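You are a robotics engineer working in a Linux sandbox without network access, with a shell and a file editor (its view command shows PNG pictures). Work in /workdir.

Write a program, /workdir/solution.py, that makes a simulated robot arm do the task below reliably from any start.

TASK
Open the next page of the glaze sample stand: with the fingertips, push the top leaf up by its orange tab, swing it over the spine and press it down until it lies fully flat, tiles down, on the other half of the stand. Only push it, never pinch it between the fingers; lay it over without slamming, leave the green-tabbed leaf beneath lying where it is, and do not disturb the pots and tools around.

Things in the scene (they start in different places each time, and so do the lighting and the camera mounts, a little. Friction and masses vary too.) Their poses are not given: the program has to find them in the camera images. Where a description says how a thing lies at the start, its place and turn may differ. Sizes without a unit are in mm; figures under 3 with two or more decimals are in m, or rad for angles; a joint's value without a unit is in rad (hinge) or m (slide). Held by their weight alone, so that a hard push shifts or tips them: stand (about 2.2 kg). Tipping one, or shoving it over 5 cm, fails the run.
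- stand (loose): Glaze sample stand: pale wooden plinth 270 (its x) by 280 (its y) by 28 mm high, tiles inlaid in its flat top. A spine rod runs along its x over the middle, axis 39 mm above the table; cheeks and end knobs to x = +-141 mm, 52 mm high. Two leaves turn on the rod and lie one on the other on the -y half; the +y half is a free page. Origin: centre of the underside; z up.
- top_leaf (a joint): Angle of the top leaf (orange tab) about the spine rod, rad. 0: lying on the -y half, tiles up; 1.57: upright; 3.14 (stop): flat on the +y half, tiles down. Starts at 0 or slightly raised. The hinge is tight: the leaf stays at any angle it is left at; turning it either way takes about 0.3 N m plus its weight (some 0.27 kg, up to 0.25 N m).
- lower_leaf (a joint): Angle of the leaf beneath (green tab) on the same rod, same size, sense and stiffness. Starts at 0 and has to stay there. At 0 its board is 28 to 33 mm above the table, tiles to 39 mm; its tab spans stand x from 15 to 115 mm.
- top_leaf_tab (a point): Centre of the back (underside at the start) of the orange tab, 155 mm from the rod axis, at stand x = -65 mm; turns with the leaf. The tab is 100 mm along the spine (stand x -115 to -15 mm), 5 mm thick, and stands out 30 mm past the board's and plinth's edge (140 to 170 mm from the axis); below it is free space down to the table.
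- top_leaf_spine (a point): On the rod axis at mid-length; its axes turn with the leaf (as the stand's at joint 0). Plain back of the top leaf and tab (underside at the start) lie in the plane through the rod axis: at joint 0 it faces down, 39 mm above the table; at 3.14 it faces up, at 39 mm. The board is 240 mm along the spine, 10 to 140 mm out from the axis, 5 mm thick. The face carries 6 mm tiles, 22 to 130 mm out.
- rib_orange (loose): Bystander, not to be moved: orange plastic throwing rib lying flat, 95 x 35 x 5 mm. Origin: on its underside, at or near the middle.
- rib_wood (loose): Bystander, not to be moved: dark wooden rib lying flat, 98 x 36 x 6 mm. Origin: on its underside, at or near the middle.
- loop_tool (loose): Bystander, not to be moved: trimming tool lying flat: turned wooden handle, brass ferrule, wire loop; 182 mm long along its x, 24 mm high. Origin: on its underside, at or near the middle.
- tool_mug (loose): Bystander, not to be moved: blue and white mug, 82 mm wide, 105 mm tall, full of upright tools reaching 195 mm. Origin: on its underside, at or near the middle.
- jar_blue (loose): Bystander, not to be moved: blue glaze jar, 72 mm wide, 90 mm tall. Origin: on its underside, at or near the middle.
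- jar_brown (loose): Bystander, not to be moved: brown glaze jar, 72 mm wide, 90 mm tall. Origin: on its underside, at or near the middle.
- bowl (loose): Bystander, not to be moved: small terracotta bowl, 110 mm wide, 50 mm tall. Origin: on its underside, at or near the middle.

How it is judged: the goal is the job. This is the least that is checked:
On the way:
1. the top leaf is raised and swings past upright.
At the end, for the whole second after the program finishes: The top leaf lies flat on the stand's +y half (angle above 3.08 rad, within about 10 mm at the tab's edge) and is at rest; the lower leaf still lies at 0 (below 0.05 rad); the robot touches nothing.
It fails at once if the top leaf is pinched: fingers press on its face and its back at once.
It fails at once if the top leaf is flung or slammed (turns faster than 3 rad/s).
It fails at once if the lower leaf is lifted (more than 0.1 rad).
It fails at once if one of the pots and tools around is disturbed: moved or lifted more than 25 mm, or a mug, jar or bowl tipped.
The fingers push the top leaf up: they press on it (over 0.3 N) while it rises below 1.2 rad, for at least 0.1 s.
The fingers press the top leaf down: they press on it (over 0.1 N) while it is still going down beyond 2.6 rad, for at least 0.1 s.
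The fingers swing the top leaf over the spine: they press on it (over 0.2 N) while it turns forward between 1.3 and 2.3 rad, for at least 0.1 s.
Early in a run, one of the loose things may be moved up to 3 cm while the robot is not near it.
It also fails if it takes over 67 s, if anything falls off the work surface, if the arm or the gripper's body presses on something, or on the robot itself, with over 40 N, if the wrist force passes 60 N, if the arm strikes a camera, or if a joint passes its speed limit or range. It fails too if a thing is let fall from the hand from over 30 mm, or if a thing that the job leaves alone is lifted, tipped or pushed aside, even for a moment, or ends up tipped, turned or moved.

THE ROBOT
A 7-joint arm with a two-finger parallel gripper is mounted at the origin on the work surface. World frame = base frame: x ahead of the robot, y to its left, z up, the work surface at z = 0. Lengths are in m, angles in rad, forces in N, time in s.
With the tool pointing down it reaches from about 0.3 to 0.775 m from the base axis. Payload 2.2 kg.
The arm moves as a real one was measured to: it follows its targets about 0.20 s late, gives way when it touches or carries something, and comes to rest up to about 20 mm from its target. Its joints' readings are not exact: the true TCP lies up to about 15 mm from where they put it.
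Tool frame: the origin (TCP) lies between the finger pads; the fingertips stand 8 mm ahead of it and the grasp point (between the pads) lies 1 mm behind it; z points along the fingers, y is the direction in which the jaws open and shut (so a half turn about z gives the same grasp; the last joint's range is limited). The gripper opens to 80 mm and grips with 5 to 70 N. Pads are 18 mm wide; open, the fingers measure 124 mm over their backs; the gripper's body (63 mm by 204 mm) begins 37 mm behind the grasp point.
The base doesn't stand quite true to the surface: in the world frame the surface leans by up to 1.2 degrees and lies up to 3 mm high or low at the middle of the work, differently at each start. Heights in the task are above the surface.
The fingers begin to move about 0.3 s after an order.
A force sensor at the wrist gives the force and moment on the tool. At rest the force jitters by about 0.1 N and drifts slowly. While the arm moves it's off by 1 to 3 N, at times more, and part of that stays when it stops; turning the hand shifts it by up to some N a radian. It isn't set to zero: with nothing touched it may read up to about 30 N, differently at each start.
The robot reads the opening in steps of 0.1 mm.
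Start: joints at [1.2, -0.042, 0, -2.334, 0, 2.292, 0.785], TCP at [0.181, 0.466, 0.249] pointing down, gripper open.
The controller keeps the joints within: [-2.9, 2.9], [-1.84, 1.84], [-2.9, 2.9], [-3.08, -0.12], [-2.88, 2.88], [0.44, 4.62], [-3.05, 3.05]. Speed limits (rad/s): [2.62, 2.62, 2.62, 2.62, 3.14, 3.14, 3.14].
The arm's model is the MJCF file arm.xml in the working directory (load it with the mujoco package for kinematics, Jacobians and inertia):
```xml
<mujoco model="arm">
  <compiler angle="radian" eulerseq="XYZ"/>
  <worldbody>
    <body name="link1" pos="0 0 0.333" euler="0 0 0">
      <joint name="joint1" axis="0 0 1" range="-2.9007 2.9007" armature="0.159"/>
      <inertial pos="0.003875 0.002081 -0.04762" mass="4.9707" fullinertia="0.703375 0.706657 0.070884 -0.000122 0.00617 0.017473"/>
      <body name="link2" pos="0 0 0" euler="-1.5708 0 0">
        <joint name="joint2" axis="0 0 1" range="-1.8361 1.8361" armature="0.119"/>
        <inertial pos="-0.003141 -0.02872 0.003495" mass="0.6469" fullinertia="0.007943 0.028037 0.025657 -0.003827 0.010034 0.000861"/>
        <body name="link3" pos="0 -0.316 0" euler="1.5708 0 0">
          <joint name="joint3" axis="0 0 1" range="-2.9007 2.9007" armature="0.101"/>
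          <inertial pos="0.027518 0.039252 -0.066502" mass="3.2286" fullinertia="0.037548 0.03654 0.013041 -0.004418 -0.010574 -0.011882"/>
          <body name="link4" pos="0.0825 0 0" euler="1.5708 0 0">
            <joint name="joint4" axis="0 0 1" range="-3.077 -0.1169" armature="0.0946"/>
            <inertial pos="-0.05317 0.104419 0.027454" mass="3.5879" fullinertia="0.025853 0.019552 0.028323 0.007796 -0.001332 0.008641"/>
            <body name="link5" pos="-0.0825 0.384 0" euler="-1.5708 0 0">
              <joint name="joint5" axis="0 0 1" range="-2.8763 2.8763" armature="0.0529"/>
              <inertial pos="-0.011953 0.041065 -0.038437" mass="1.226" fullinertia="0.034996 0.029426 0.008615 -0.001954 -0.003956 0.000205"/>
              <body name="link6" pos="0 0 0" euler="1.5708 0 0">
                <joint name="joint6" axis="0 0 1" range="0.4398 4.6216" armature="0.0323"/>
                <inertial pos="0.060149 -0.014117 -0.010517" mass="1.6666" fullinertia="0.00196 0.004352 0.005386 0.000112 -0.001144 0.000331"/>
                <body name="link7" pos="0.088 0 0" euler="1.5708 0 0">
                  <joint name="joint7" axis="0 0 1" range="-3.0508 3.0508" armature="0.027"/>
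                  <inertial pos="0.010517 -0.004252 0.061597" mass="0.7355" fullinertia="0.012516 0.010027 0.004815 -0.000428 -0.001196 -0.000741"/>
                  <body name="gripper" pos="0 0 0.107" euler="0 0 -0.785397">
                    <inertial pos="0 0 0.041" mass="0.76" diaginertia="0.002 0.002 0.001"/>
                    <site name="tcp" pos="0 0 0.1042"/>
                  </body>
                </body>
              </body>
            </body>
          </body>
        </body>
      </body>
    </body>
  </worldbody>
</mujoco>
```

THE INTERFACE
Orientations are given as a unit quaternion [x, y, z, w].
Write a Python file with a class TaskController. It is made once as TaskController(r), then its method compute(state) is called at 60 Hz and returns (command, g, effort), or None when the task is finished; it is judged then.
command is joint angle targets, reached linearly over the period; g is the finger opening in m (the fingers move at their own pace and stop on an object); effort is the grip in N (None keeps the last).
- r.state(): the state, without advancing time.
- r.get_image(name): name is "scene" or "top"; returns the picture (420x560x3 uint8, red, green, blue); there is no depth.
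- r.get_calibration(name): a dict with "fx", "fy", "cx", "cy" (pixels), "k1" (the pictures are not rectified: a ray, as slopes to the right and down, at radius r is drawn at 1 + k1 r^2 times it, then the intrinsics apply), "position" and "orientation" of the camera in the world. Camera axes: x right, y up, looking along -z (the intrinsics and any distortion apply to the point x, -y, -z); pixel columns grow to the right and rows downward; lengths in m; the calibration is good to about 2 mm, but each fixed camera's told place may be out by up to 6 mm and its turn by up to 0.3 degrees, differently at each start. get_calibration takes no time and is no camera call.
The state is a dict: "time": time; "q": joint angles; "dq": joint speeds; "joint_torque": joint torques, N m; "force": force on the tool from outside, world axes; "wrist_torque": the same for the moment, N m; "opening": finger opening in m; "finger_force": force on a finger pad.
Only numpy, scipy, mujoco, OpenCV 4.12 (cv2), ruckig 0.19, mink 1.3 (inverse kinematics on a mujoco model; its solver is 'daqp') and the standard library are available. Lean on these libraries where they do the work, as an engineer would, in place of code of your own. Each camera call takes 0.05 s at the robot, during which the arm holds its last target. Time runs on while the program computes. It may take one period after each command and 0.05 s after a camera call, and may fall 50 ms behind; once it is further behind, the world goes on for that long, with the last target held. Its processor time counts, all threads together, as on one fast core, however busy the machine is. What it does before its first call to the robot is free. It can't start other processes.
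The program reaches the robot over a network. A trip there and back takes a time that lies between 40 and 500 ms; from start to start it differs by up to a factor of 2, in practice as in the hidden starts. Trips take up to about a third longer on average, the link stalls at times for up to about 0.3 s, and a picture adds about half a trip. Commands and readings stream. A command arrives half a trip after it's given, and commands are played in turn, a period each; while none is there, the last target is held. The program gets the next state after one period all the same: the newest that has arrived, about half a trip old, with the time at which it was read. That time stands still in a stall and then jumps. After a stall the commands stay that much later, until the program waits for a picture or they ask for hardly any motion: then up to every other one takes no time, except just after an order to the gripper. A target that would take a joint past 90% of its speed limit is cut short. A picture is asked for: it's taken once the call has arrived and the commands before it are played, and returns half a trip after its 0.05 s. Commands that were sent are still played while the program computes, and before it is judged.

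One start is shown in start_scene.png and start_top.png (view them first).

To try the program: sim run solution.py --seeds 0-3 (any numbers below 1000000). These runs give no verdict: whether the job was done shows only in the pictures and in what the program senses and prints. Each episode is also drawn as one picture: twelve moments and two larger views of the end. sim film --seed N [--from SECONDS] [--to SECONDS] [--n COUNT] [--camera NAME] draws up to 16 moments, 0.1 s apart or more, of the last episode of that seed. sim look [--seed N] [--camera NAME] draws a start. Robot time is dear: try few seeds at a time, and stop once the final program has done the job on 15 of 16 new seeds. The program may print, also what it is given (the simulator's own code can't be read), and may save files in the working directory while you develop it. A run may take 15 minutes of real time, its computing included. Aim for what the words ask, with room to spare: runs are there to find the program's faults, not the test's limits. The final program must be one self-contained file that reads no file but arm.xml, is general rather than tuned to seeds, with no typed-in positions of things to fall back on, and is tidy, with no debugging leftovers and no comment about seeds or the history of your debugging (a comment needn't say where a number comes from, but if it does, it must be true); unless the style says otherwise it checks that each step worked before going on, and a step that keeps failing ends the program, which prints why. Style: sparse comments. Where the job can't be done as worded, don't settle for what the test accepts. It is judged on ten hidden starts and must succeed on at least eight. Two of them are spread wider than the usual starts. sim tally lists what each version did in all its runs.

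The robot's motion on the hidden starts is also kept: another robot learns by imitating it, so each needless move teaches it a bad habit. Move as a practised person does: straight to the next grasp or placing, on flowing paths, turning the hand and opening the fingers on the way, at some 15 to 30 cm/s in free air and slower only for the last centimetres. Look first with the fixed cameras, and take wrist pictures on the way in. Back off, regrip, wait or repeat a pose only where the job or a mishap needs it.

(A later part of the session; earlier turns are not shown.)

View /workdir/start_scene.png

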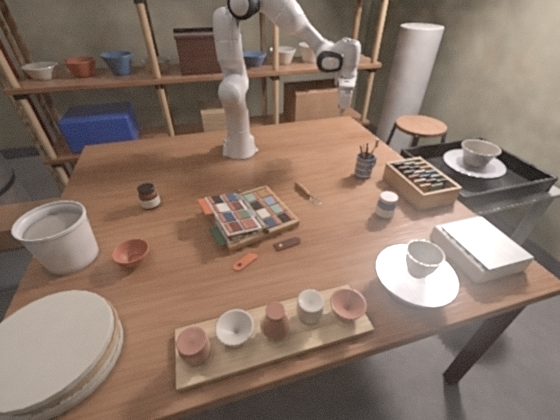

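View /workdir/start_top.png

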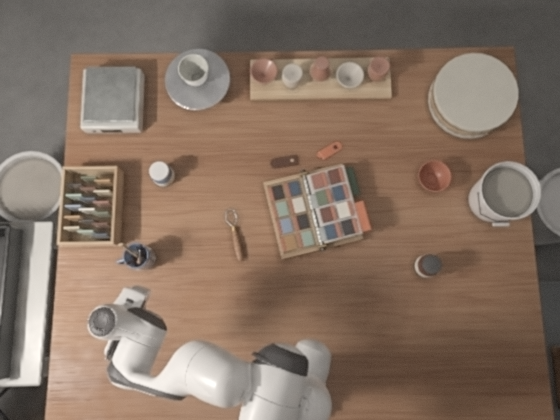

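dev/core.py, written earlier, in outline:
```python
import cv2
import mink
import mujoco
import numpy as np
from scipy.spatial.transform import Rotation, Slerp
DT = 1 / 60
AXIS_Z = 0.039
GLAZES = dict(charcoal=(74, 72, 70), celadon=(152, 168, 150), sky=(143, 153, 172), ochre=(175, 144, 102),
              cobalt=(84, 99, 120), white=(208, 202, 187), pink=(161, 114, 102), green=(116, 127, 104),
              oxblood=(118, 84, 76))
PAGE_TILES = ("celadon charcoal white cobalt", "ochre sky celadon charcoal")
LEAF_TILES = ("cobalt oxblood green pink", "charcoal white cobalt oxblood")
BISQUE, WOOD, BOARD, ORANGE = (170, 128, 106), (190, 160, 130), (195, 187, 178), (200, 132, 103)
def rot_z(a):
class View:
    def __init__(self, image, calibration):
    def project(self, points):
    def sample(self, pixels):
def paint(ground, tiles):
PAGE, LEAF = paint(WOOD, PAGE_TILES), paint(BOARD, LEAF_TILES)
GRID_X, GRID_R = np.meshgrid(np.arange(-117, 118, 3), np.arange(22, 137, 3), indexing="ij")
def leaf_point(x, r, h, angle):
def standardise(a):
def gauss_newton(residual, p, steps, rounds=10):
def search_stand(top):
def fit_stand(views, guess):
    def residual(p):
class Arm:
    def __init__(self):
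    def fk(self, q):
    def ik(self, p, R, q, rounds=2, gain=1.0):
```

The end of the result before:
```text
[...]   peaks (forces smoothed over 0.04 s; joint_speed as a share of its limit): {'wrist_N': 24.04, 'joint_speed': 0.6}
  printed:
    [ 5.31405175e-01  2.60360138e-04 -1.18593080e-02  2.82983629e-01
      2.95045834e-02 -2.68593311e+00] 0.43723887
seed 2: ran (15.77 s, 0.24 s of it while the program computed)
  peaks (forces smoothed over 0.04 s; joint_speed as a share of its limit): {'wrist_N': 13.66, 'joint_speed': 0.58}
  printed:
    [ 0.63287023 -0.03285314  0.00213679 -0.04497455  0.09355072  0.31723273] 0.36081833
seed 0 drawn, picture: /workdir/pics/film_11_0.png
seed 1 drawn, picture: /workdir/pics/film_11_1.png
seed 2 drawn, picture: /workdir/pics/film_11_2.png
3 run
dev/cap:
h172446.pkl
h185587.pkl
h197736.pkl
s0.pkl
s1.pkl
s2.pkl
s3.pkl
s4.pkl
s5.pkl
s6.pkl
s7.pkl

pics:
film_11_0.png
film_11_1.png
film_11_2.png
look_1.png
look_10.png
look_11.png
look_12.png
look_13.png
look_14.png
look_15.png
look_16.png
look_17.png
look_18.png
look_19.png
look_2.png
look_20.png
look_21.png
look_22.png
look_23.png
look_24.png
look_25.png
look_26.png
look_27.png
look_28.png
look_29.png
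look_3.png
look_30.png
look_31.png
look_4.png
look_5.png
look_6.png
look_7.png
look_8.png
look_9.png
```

```bash
cd /workdir/dev; cp ../arm.xml .; cat > v1.py <<'E'
from core import *;import pickle
np.set_printoptions(precision=1,suppress=True,linewidth=200)
A=Arm();rows=[]
for f in('185587','197736','172446'):
    p,log,pics=pickle.load(open(f'cap/h{f}.pkl','rb'));Rz=rot_z(p[3]);row=[]
    for d in (pics[1],pics[3]):
        P,R=A.fk(d['st']['q'])
        for n in('top','scene'):
            v=View(*d[n]);u=v.project(P-R[:,2]*.03).round().astype(int);c=cv2.resize(d[n][0][u[1]-40:u[1]+40,u[0]-40:u[0]+40],None,fx=6,fy=6,interpolation=cv2.INTER_CUBIC)
            t=(v.project(P+R[:,2]*.008)-u+40.5)*6;cv2.circle(c,tuple(t.astype(int).tolist()),2,(0,255,0),-1);row.append(c)
    rows.append(np.hstack(row))
    print(f)
    for k in range(0,len(log),20):
        q,st=log[k];a,_=A.fk(q);b,Rb=A.fk(st['q']);print(k,round(st['time'],2),Rz.T@(a-p[:3])*1e3,Rz.T@(b-a)*1e3,(st['q']-q)*1e3,Rz.T@(st['force']-log[0][1]['force']))
cv2.imwrite('m.png',np.vstack(rows)[...,::-1])
E
python v1.py
```

View /workdir/dev/m.png

View /workdir/pics/film_11_0.png

```text
185587
0 0.0 [-602.   236.7  234.5] [-0. -0.  0.] [ 17.2  -0.1 -17.1  -0.2  -0.9   0.1   0.7] [0. 0. 0.]
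20 0.78 [-596.5  231.8  235.7] [-4.9  3.1 -4.1] [ 70.   22.4 -60.6  17.2  -8.1  -5.4  14.5] [-0.6  0.1 -0.1]
40 1.12 [-564.1  203.2  242.3] [-26.1  26.7 -14.5] [ 57.1 130.5  -8.8 117.  -22.6 -32.4  70.6] [-1.   0.7 -0.4]
60 1.45 [-495.5  142.5  254.3] [-52.9  56.8 -19.6] [ 98.3 255.9  28.8 214.4 -41.6 -44.1 157.3] [-0.5  0.  -0.1]
80 1.78 [-398.5   57.2  265.3] [-66.8  76.6 -15.3] [202.5 311.1  56.3 213.9 -45.3  -8.6 277.4] [-1.8  0.2 -0.3]
100 2.12 [-292.   -35.3  265.7] [-66.4  76.   -4.4] [314.9 132.6  57.5  80.7 -99.8   9.7 413. ] [ 0.  -0.1  1.6]
120 2.45 [-197.1 -116.3  248. ] [-67.5  56.3  12. ] [ 260.3 -188.3   15.4  -92.3 -202.6  -21.2  432.4] [0.4 0.3 1.3]
140 2.78 [-127.9 -173.3  211. ] [-66.2  37.1  33.1] [ 178.7 -319.8  -38.5 -184.2 -213.7   12.1  332.2] [1.1 0.4 0.6]
160 3.12 [ -87.7 -204.   162.2] [-42.3  17.   41.8] [ 121.6 -257.8  -53.5 -158.7 -153.4   50.2  208.7] [ 1.  -0.3  1.6]
180 3.45 [ -70.4 -215.   114.1] [-24.    3.9  35.7] [  71.6 -176.   -38.1 -109.2 -109.7   45.5  136.8] [ 0.5 -0.6  2.4]
200 3.78 [ -65.6 -216.1   79. ] [-13.9  -2.2  22.9] [  41.6 -107.8  -26.2  -69.6  -74.5   35.9   87.7] [ 0.9 -0.9  2.4]
220 4.12 [ -65.  -215.2   62.6] [-9.6 -2.9  7.3] [ 26.8 -48.  -17.6 -39.1 -42.5  29.4  47.4] [ 1.  -0.8  2.1]
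240 4.45 [ -65. -215.   60.] [-7.5 -2.3 -3.1] [ 21.  -10.4 -13.6 -19.3 -22.9  24.9  23.3] [ 0.5 -0.3  2. ]
260 4.78 [ -65. -215.   60.] [-6.3 -2.1 -4. ] [ 20.6  -5.3 -13.3 -14.7 -20.5  23.5  20.8] [ 0.4 -0.6  2.2]
280 5.12 [ -65. -215.   60.] [-6.2 -2.1 -3.9] [ 20.6  -5.3 -13.3 -14.4 -20.5  23.4  20.8] [ 0.4 -0.6  2.4]
300 5.44 [ -65. -215.   60.] [-6.2 -2.1 -3.9] [ 20.6  -5.3 -13.3 -14.4 -20.5  23.4  20.8] [ 0.2 -0.6  2.5]
320 6.01 [ -65.  -215.    57.3] [-6.2 -2.1 -1.2] [ 20.9 -12.9 -14.1 -17.  -24.3  21.   26.2] [ 0.3 -0.5  2.5]
340 6.34 [ -65.  -215.    43.3] [-6.9 -1.5  9.3] [ 21.8 -42.3 -17.5 -29.2 -35.3   8.7  43.2] [ 0.5 -0.6  2.6]
360 6.67 [ -65.  -215.    35.1] [-8.2 -0.9  4.2] [ 19.8 -25.8 -17.6 -23.8 -27.3   2.   30.2] [ 0.5 -0.5  2.6]
380 7.01 [ -65. -215.   35.] [-7.4 -0.8 -2. ] [ 18.8  -5.1 -16.7 -12.5 -21.1   2.   19.9] [ 0.5 -0.7  2.5]
400 7.34 [ -65. -215.   35.] [-6.8 -0.8 -1.8] [ 18.8  -4.8 -16.6 -11.1 -21.1   2.   19.9] [ 0.5 -0.6  2.4]
420 7.67 [ -65. -215.   35.] [-6.8 -0.8 -1.8] [ 18.8  -4.8 -16.6 -11.1 -21.1   2.   19.9] [ 0.4 -0.5  2.5]
440 8.24 [ -65.  -215.    34.8] [-6.8 -0.8 -1.6] [ 18.8  -5.5 -16.6 -11.4 -21.4   1.8  20.3] [ 0.4 -0.5  2.6]
460 8.57 [ -65.  -215.    32.5] [-6.8 -0.8  0.6] [ 19.1 -11.8 -17.3 -14.  -23.9  -0.1  24.3] [ 0.5 -0.6  2.4]
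480 8.91 [ -65.  -215.    26.9] [-7.2 -0.5  3.8] [ 19.5 -20.9 -18.6 -18.5 -26.9  -4.5  29. ] [ 0.6 -0.7  2.6]
500 9.23 [ -65.  -215.    18.5] [-7.6 -0.2  6.7] [ 19.5 -28.2 -20.1 -21.9 -29.7 -11.   32.7] [ 0.4 -0.6  2.5]
520 9.57 [ -65.  -215.     8.8] [-7.8 -0.1  7.8] [ 19.4 -30.7 -20.8 -23.5 -30.2 -14.   33.5] [ 0.7 -0.6  2.4]
540 9.91 [ -65.  -215.    -0.4] [-7.6 -0.1  9.2] [ 19.7 -34.2 -21.1 -25.1 -31.6 -15.   35.9] [ 0.4 -0.6  2.5]
560 10.24 [ -65.  -215.    -7.3] [-7.4 -0.1  9.4] [ 18.3 -34.2 -20.1 -25.3 -30.5 -15.5  34.1] [-2.5 -1.   9.9]
580 10.57 [ -65. -215.  -11.] [-7.3 -0.1 12.9] [ 16.  -44.1 -19.1 -30.7 -32.3 -18.   35.1] [-4.4 -1.6 12.8]
600 10.91 [ -65. -215.  -12.] [-7.3 -0.2 13.6] [ 14.4 -46.2 -18.1 -32.  -31.6 -18.6  33.4] [-5.2 -1.5 15. ]
620 11.24 [ -65. -215.  -12.] [-7.3 -0.2 13.6] [ 14.1 -46.1 -17.8 -32.  -31.4 -18.6  32.8] [-5.5 -1.6 15.1]
640 11.57 [ -65. -215.  -12.] [-7.3 -0.2 13.6] [ 14.1 -46.1 -17.8 -32.  -31.4 -18.6  32.7] [-5.6 -1.7 15.3]
660 11.91 [ -65. -215.  -12.] [-7.3 -0.2 13.6] [ 14.1 -46.1 -17.8 -32.  -31.4 -18.6  32.7] [-5.6 -1.8 15.4]
680 12.47 [ -65.  -215.    -4.2] [-7.3 -0.2  5.9] [ 12.6 -23.6 -15.3 -21.  -22.2 -13.2  19.3] [-5.7 -1.7 15.5]
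700 12.81 [ -65.  -215.    36.3] [ -6.6  -0.2 -33.3] [  6.8  88.9  -3.   29.4  30.1  17.3 -55.3] [-0.3  0.   2.3]
720 13.14 [ -65.  -215.    59.8] [  6.   -0.9 -29.5] [  5.3  89.6   3.   46.3  37.8  29.4 -55.9] [ 1.2 -0.9  2.6]
740 13.47 [ -65. -215.   60.] [ 5.5  0.  -9.8] [  5.4  30.9   2.9  18.8  19.5  22.1 -24.8] [ 0.2 -0.6  2.6]
760 13.81 [ -65. -215.   60.] [  3.2   0.3 -10.6] [  5.4  30.    2.9  14.   19.5  22.1 -24.8] [ 0.4 -0.6  2.3]
780 14.14 [ -65. -215.   60.] [  3.2   0.3 -10.6] [  5.4  30.    2.9  14.   19.5  22.1 -24.8] [ 0.7 -0.6  2.1]
197736
0 0.0 [-207.4  543.5  257. ] [-0. -0.  0.] [ 17.2  -0.1 -17.1  -0.2  -0.9   0.1   0.7] [0. 0. 0.]
20 0.88 [-205.9  535.4  258. ] [-2.3  6.4 -3.8] [ 72.2  21.2 -59.5  16.4 -10.   -5.7  23.2] [-0.3  0.2 -0. ]
40 1.21 [-197.4  488.2  263.2] [ -4.4  40.1 -13.2] [ 69.9 120.3  -3.5 109.8 -36.2 -33.1 116.5] [ 0.1  0.9 -0.7]
60 1.54 [-179.1  388.4  272.3] [ -6.9  82.8 -17.2] [127.3 213.6  40.5 183.9 -62.6 -41.6 253.3] [-0.1  1.3  0.1]
80 1.87 [-153.4  247.7  279.2] [ -7.8 109.8 -12.7] [241.6 177.4  61.8 129.9 -83.   -4.5 417. ] [0.  1.1 2.1]
100 2.21 [-125.2   94.4  275.2] [-12.8 106.5  -1.8] [ 293.9  -70.3   23.8  -71.4 -126.1   63.6  480. ] [ 1.5  0.7 -0.8]
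120 2.54 [-100.   -40.9  253.5] [-31.   96.2  17.7] [ 245.6 -290.9  -33.2 -262.  -110.3  126.4  372.8] [-0.1  0.3 -0.1]
140 2.88 [ -81.7 -137.4  213.7] [-30.7  71.2  36.5] [ 162.9 -305.2  -52.4 -296.1  -54.8  142.9  220.1] [ 0.4  0.1 -0.4]
160 3.21 [ -71.  -191.   163.1] [-22.4  41.5  38.8] [  91.9 -239.6  -40.2 -248.6  -27.7  124.8  129.9] [ 1.5 -1.1 -2.2]
180 3.54 [ -66.5 -211.8  114.3] [-15.6  18.4  32.6] [  48.5 -170.7  -28.8 -180.5  -19.9   92.6   82. ] [ 0.  -0.4 -1.7]
200 3.88 [ -65.2 -215.7   79. ] [-10.7   6.8  19.6] [  27.7 -105.6  -20.4 -117.   -18.3   65.1   51.1] [ 0.9  0.2 -1.9]
220 4.2 [ -65.  -215.1   62.6] [-7.7  3.2  4.8] [ 19.9 -51.5 -15.4 -68.5 -17.6  47.4  28.1] [ 0.9 -0.3 -1.5]
240 4.53 [ -65.  -214.9   60. ] [-5.8  2.2 -5.2] [ 17.5 -16.4 -13.2 -36.5 -16.9  36.3  13.6] [ 1.2  0.1 -1.4]
260 4.88 [ -65.  -214.9   60. ] [-4.7  1.4 -5.6] [ 17.5 -11.  -13.2 -28.1 -16.8  32.2  11.7] [ 1.1  0.2 -1. ]
280 5.21 [ -65.  -214.9   60. ] [-4.6  1.3 -5.4] [ 17.5 -11.  -13.2 -27.5 -16.8  31.7  11.7] [ 1.  -0.  -1.1]
300 5.54 [ -65.  -214.9   60. ] [-4.6  1.3 -5.4] [ 17.5 -11.  -13.2 -27.5 -16.8  31.7  11.7] [ 1.2  0.1 -1. ]
320 6.11 [ -65.  -214.9   57.3] [-4.6  1.4 -2.7] [ 17.4 -16.4 -13.3 -29.6 -17.   28.7  13.1] [ 0.9  0.1 -1. ]
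340 6.44 [ -65.  -214.9   43.2] [-5.4  2.1  7.4] [ 17.6 -37.  -14.8 -38.7 -17.7  13.1  17.3] [ 1.3  0.2 -1.1]
360 6.77 [ -65.  -214.9   35.1] [-7.3  3.8  2.8] [ 17.4 -24.7 -16.1 -32.4 -16.8   4.4  13.5] [ 1.  -0.1 -1.1]
380 7.11 [ -65.  -214.9   35. ] [-7.1  3.6 -2.9] [ 16.7  -9.  -15.6 -20.9 -16.5   4.3  11.2] [ 1.2  0.3 -1.1]
400 7.44 [ -65.  -214.9   35. ] [-6.5  3.  -2.4] [ 16.7  -8.9 -15.5 -19.  -16.5   4.3  11.2] [ 0.9 -0.  -1.1]
420 7.78 [ -65.  -214.9   35. ] [-6.5  3.  -2.4] [ 16.7  -8.9 -15.5 -19.  -16.5   4.3  11.2] [ 1.1  0.1 -1.2]
440 8.34 [ -65.  -214.9   34.8] [-6.5  3.  -2.2] [ 16.8  -9.4 -15.6 -19.3 -16.4   4.   11.3] [ 1.3 -0.1 -1.2]
460 8.68 [ -65.  -214.9   32.5] [-6.5  3.1 -0. ] [ 16.8 -14.  -15.8 -21.6 -16.5   1.6  12.3] [ 1.   0.1 -1.2]
480 9.01 [ -65.  -214.9   26.9] [-7.   3.5  3. ] [ 16.9 -20.5 -16.5 -25.2 -16.7  -3.7  13.8] [ 0.9  0.1 -1.3]
500 9.34 [ -65.  -214.9   18.5] [-7.   3.5  7.4] [ 16.1 -29.7 -16.3 -29.7 -16.4  -8.5  15.4] [-0.4  0.9  2.6]
520 9.68 [ -65.  -214.9    8.8] [-7.   3.5 16.6] [ 13.9 -49.5 -15.2 -40.3 -16.5 -17.7  18.2] [-1.   1.3  7.9]
540 10.01 [ -65.  -214.9   -0.4] [-7.   3.4 25.2] [ 11.1 -68.5 -13.5 -51.  -16.2 -26.1  20.6] [-2.7  2.  13.9]
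560 10.34 [ -65.  -214.9   -7.3] [-7.1  3.3 31.9] [  8.6 -81.1 -12.4 -56.5 -15.6 -36.5  22.1] [-3.4  2.2 18.1]
580 10.68 [ -65.  -214.9  -11. ] [-7.1  3.3 35.4] [  6.5 -85.9 -11.6 -56.3 -15.2 -46.   23.1] [-4.1  2.5 20.9]
600 11.01 [ -65.  -214.9  -12. ] [-7.1  3.2 36.3] [  5.4 -85.9 -11.1 -54.6 -15.1 -50.4  23.3] [-4.4  2.5 21.9]
620 11.34 [ -65.  -214.9  -12. ] [-7.1  3.2 36.3] [  5.2 -85.5 -11.  -53.9 -15.1 -51.3  23.3] [-4.5  2.5 21.9]
640 11.68 [ -65.  -214.9  -12. ] [-7.1  3.2 36.3] [  5.2 -85.4 -11.  -53.9 -15.1 -51.3  23.3] [-4.2  2.4 22.1]
660 12.01 [ -65.  -214.9  -12. ] [-7.1  3.2 36.3] [  5.2 -85.4 -11.  -53.9 -15.1 -51.3  23.3] [-4.3  2.4 22.1]
680 12.57 [ -65.  -214.9   -4.2] [-7.1  3.2 28.5] [  5.1 -67.4 -10.3 -42.9 -14.9 -44.9  20.4] [-4.2  2.5 21.8]
700 12.9 [ -65.  -214.9   36.3] [ -6.9   3.1 -11.3] [  3.8  21.3  -5.6   5.3 -14.2  -7.7   3.7] [-3.8  3.2 10.2]
720 13.23 [ -65.  -214.9   59.8] [ -3.6  -0.6 -25.7] [  2.3  53.9  -1.8  25.9 -14.1  18.   -7.1] [ 1.6  0.1 -1.5]
740 13.57 [ -65.  -214.9   60. ] [  1.3  -5.9 -10.2] [  2.1  26.6  -1.5  25.2 -14.2  14.5  -7.1] [ 1.2 -0.  -0.9]
760 13.9 [ -65.  -214.9   60. ] [  0.2  -4.6 -11.2] [  2.1  26.5  -1.5  21.2 -14.2  14.5  -7.1] [ 1.2  0.2 -1.4]
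780 14.23 [ -65.  -214.9   60. ] [  0.1  -4.6 -11.2] [  2.1  26.5  -1.5  21.2 -14.2  14.5  -7.1] [ 1.3  0.1 -1.4]
172446
0 0.0 [-474.3  476.2  243.1] [-0. -0.  0.] [ 17.2  -0.1 -17.1  -0.2  -0.9   0.1   0.7] [0. 0. 0.]
20 0.78 [-470.1  468.8  244.2] [-4.4  5.5 -4. ] [ 72.5  21.8 -59.5  16.7  -9.2  -5.5  21.5] [-0.1 -0.1 -0. ]
40 1.12 [-445.4  425.7  250.2] [-18.3  37.8 -14. ] [ 71.9 123.9  -3.3 111.5 -30.4 -32.3 107.5] [-0.1  0.6  0.1]
60 1.44 [-393.1  334.5  261.1] [-36.4  80.3 -18.9] [136.9 223.7  41.5 189.6 -55.3 -43.3 242.5] [-0.6  1.1 -0.8]
80 1.78 [-319.1  205.9  270.6] [-43.7 100.9 -14.2] [243.  173.4  59.7 124.3 -77.6 -17.4 386.4] [ 0.1  0.9 -0.6]
100 2.12 [-238.    65.9  269.3] [-51.5  99.1  -2.9] [ 291.4  -78.7   25.6  -74.5 -144.1   29.2  462.6] [ 0.2  0.4 -0.6]
120 2.44 [-165.7  -57.4  250. ] [-66.3  87.5  16.3] [ 253.2 -299.5  -33.7 -273.3 -147.2  115.3  369.5] [-1.2 -0.5  0.4]
140 2.78 [-113.  -145.3  212. ] [-55.7  60.1  34.8] [ 166.7 -300.7  -54.4 -294.9  -83.6  132.5  200.3] [-0.   0.1 -0.8]
160 3.12 [ -82.3 -193.9  162.5] [-37.4  33.8  37.2] [  97.2 -232.1  -42.5 -239.8  -51.9  111.8  112.7] [ 0.5 -0.3  0.1]
180 3.45 [ -69.1 -212.5  114.2] [-22.7  13.3  31.3] [  53.7 -162.7  -31.3 -167.6  -38.9   79.5   71.2] [-0.1 -0.  -0. ]
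200 3.77 [ -65.5 -215.8   79. ] [-13.8   3.6  19.6] [  32.1 -102.7  -22.8 -108.   -31.4   55.9   47.6] [-0.4  0.3 -0.1]
220 4.12 [ -65.1 -215.2   62.6] [-9.1  1.   3.6] [ 21.7 -46.5 -16.4 -60.3 -23.5  40.8  25.9] [-0.2 -0.4 -0. ]
240 4.45 [ -65. -215.   60.] [-6.9  0.7 -5.8] [ 18.2 -15.2 -13.8 -33.7 -18.7  33.   13.9] [ 0.1  0.2 -0.1]
260 4.78 [ -65. -215.   60.] [-5.7  0.4 -6. ] [ 18.1 -10.8 -13.7 -27.  -18.1  29.9  12.8] [ 0.5  0.  -0.1]
280 5.12 [ -65. -215.   60.] [-5.6  0.3 -5.9] [ 18.1 -10.8 -13.7 -26.5 -18.1  29.5  12.8] [ 0.1 -0.2 -0. ]
300 5.45 [ -65. -215.   60.] [-5.6  0.3 -5.9] [ 18.1 -10.8 -13.7 -26.5 -18.1  29.5  12.8] [ 0.3 -0.1 -0.1]
320 6.01 [ -65.  -215.    57.3] [-5.6  0.3 -3.2] [ 18.  -16.3 -13.9 -28.6 -18.6  26.7  14.7] [ 0.1 -0.   0.1]
340 6.34 [ -65.  -215.    43.3] [-6.5  0.9  6.8] [ 18.3 -36.8 -16.  -37.7 -20.   12.2  20.7] [0.1 0.2 0.1]
360 6.67 [ -65.  -215.    35.1] [-8.7  2.   1.5] [ 18.  -23.9 -17.5 -31.8 -18.4   4.   15.4] [-0.1 -0.1 -0.5]
380 7.0 [ -65. -215.   35.] [-8.3  1.8 -3.8] [ 17.1  -9.3 -16.7 -21.3 -17.8   3.9  12.3] [ 0.2  0.1 -0.1]
400 7.34 [ -65. -215.   35.] [-7.6  1.5 -3.3] [ 17.1  -9.2 -16.5 -19.4 -17.8   3.9  12.3] [-0.3 -0.  -0.1]
420 7.67 [ -65. -215.   35.] [-7.6  1.5 -3.3] [ 17.1  -9.2 -16.5 -19.4 -17.8   3.9  12.3] [-0.  -0.1  0. ]
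440 8.23 [ -65.  -215.    34.8] [-7.6  1.5 -3.1] [ 17.2  -9.7 -16.7 -19.7 -17.7   3.7  12.4] [-0.1  0.1  0.1]
460 8.57 [ -65.  -215.    32.5] [-7.7  1.5 -1. ] [ 17.2 -14.3 -17.  -21.9 -18.    1.4  13.9] [ 0.1  0.  -0.3]
480 8.91 [ -65.  -215.    26.9] [-8.3  1.9  2. ] [ 17.4 -20.7 -17.8 -25.5 -18.6  -3.9  15.9] [0. 0. 0.]
500 9.24 [ -65.  -215.    18.5] [-8.7  2.   4.4] [ 17.4 -25.8 -18.5 -28.4 -18.7  -7.9  16.9] [ 0.2  0.1 -0.2]
520 9.57 [ -65.1 -215.     8.8] [-8.9  2.2  5.2] [ 17.5 -28.3 -18.7 -30.8 -18.6  -8.1  17.2] [ 0.2 -0.4 -0.1]
540 9.91 [ -65.1 -215.    -0.4] [-8.7  2.1  6.5] [ 16.6 -30.5 -18.1 -32.  -17.7  -9.4  17.5] [-2.9  0.6  5.1]
560 10.24 [ -65.1 -215.    -7.3] [-8.8  2.  13.1] [ 13.6 -45.1 -16.2 -40.7 -18.  -15.2  19.6] [-3.1  0.5  8.4]
580 10.57 [ -65.1 -215.   -11. ] [-8.8  2.  16.5] [ 11.4 -52.5 -14.5 -45.1 -18.  -18.3  20.3] [-4.   0.8 11.3]
600 10.91 [ -65.1 -215.   -12. ] [-8.8  2.  17.3] [ 10.1 -54.1 -13.4 -46.1 -18.  -19.1  20.3] [-4.5  0.6 12.4]
620 11.24 [ -65.1 -215.   -12. ] [-8.8  2.  17.3] [  9.9 -54.  -13.2 -46.1 -17.9 -19.1  20.2] [-4.6  0.8 12.7]
640 11.57 [ -65.1 -215.   -12. ] [-8.8  2.  17.3] [  9.9 -54.  -13.2 -46.1 -17.9 -19.1  20.2] [-4.5  0.6 12.7]
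660 11.91 [ -65.1 -215.   -12. ] [-8.8  2.  17.3] [  9.9 -54.  -13.2 -46.1 -17.9 -19.1  20.2] [-4.6  1.  12.6]
680 12.47 [ -65.1 -215.    -4.2] [-8.8  2.   9.6] [  9.7 -36.3 -12.3 -35.6 -17.3 -12.8  16.1] [-4.8  0.8 12.5]
700 12.81 [ -65.  -215.    36.3] [ -8.3   1.8 -29.8] [  7.7  51.   -6.   11.  -13.8  22.1  -7.7] [-1.7  0.8  1.4]
720 13.14 [ -65.  -215.    59.8] [  1.   -2.5 -28.9] [  5.9  60.7  -1.3  33.2 -11.8  32.2 -20.4] [0.4 0.1 0.3]
740 13.47 [ -65. -215.   60.] [ 4.4 -3.1 -9.8] [  5.7  26.5  -1.   25.4 -11.9  16.2 -11.5] [ 0.3 -0.1 -0. ]
760 13.8 [ -65. -215.   60.] [  2.5  -1.9 -11.5] [  5.7  26.5  -1.   20.  -11.9  16.2 -11.5] [ 0.1 -0.1 -0.2]
780 14.14 [ -65. -215.   60.] [  2.5  -1.9 -11.5] [  5.7  26.5  -1.   20.  -11.9  16.2 -11.5] [ 0.3  0.1 -0. ]
```

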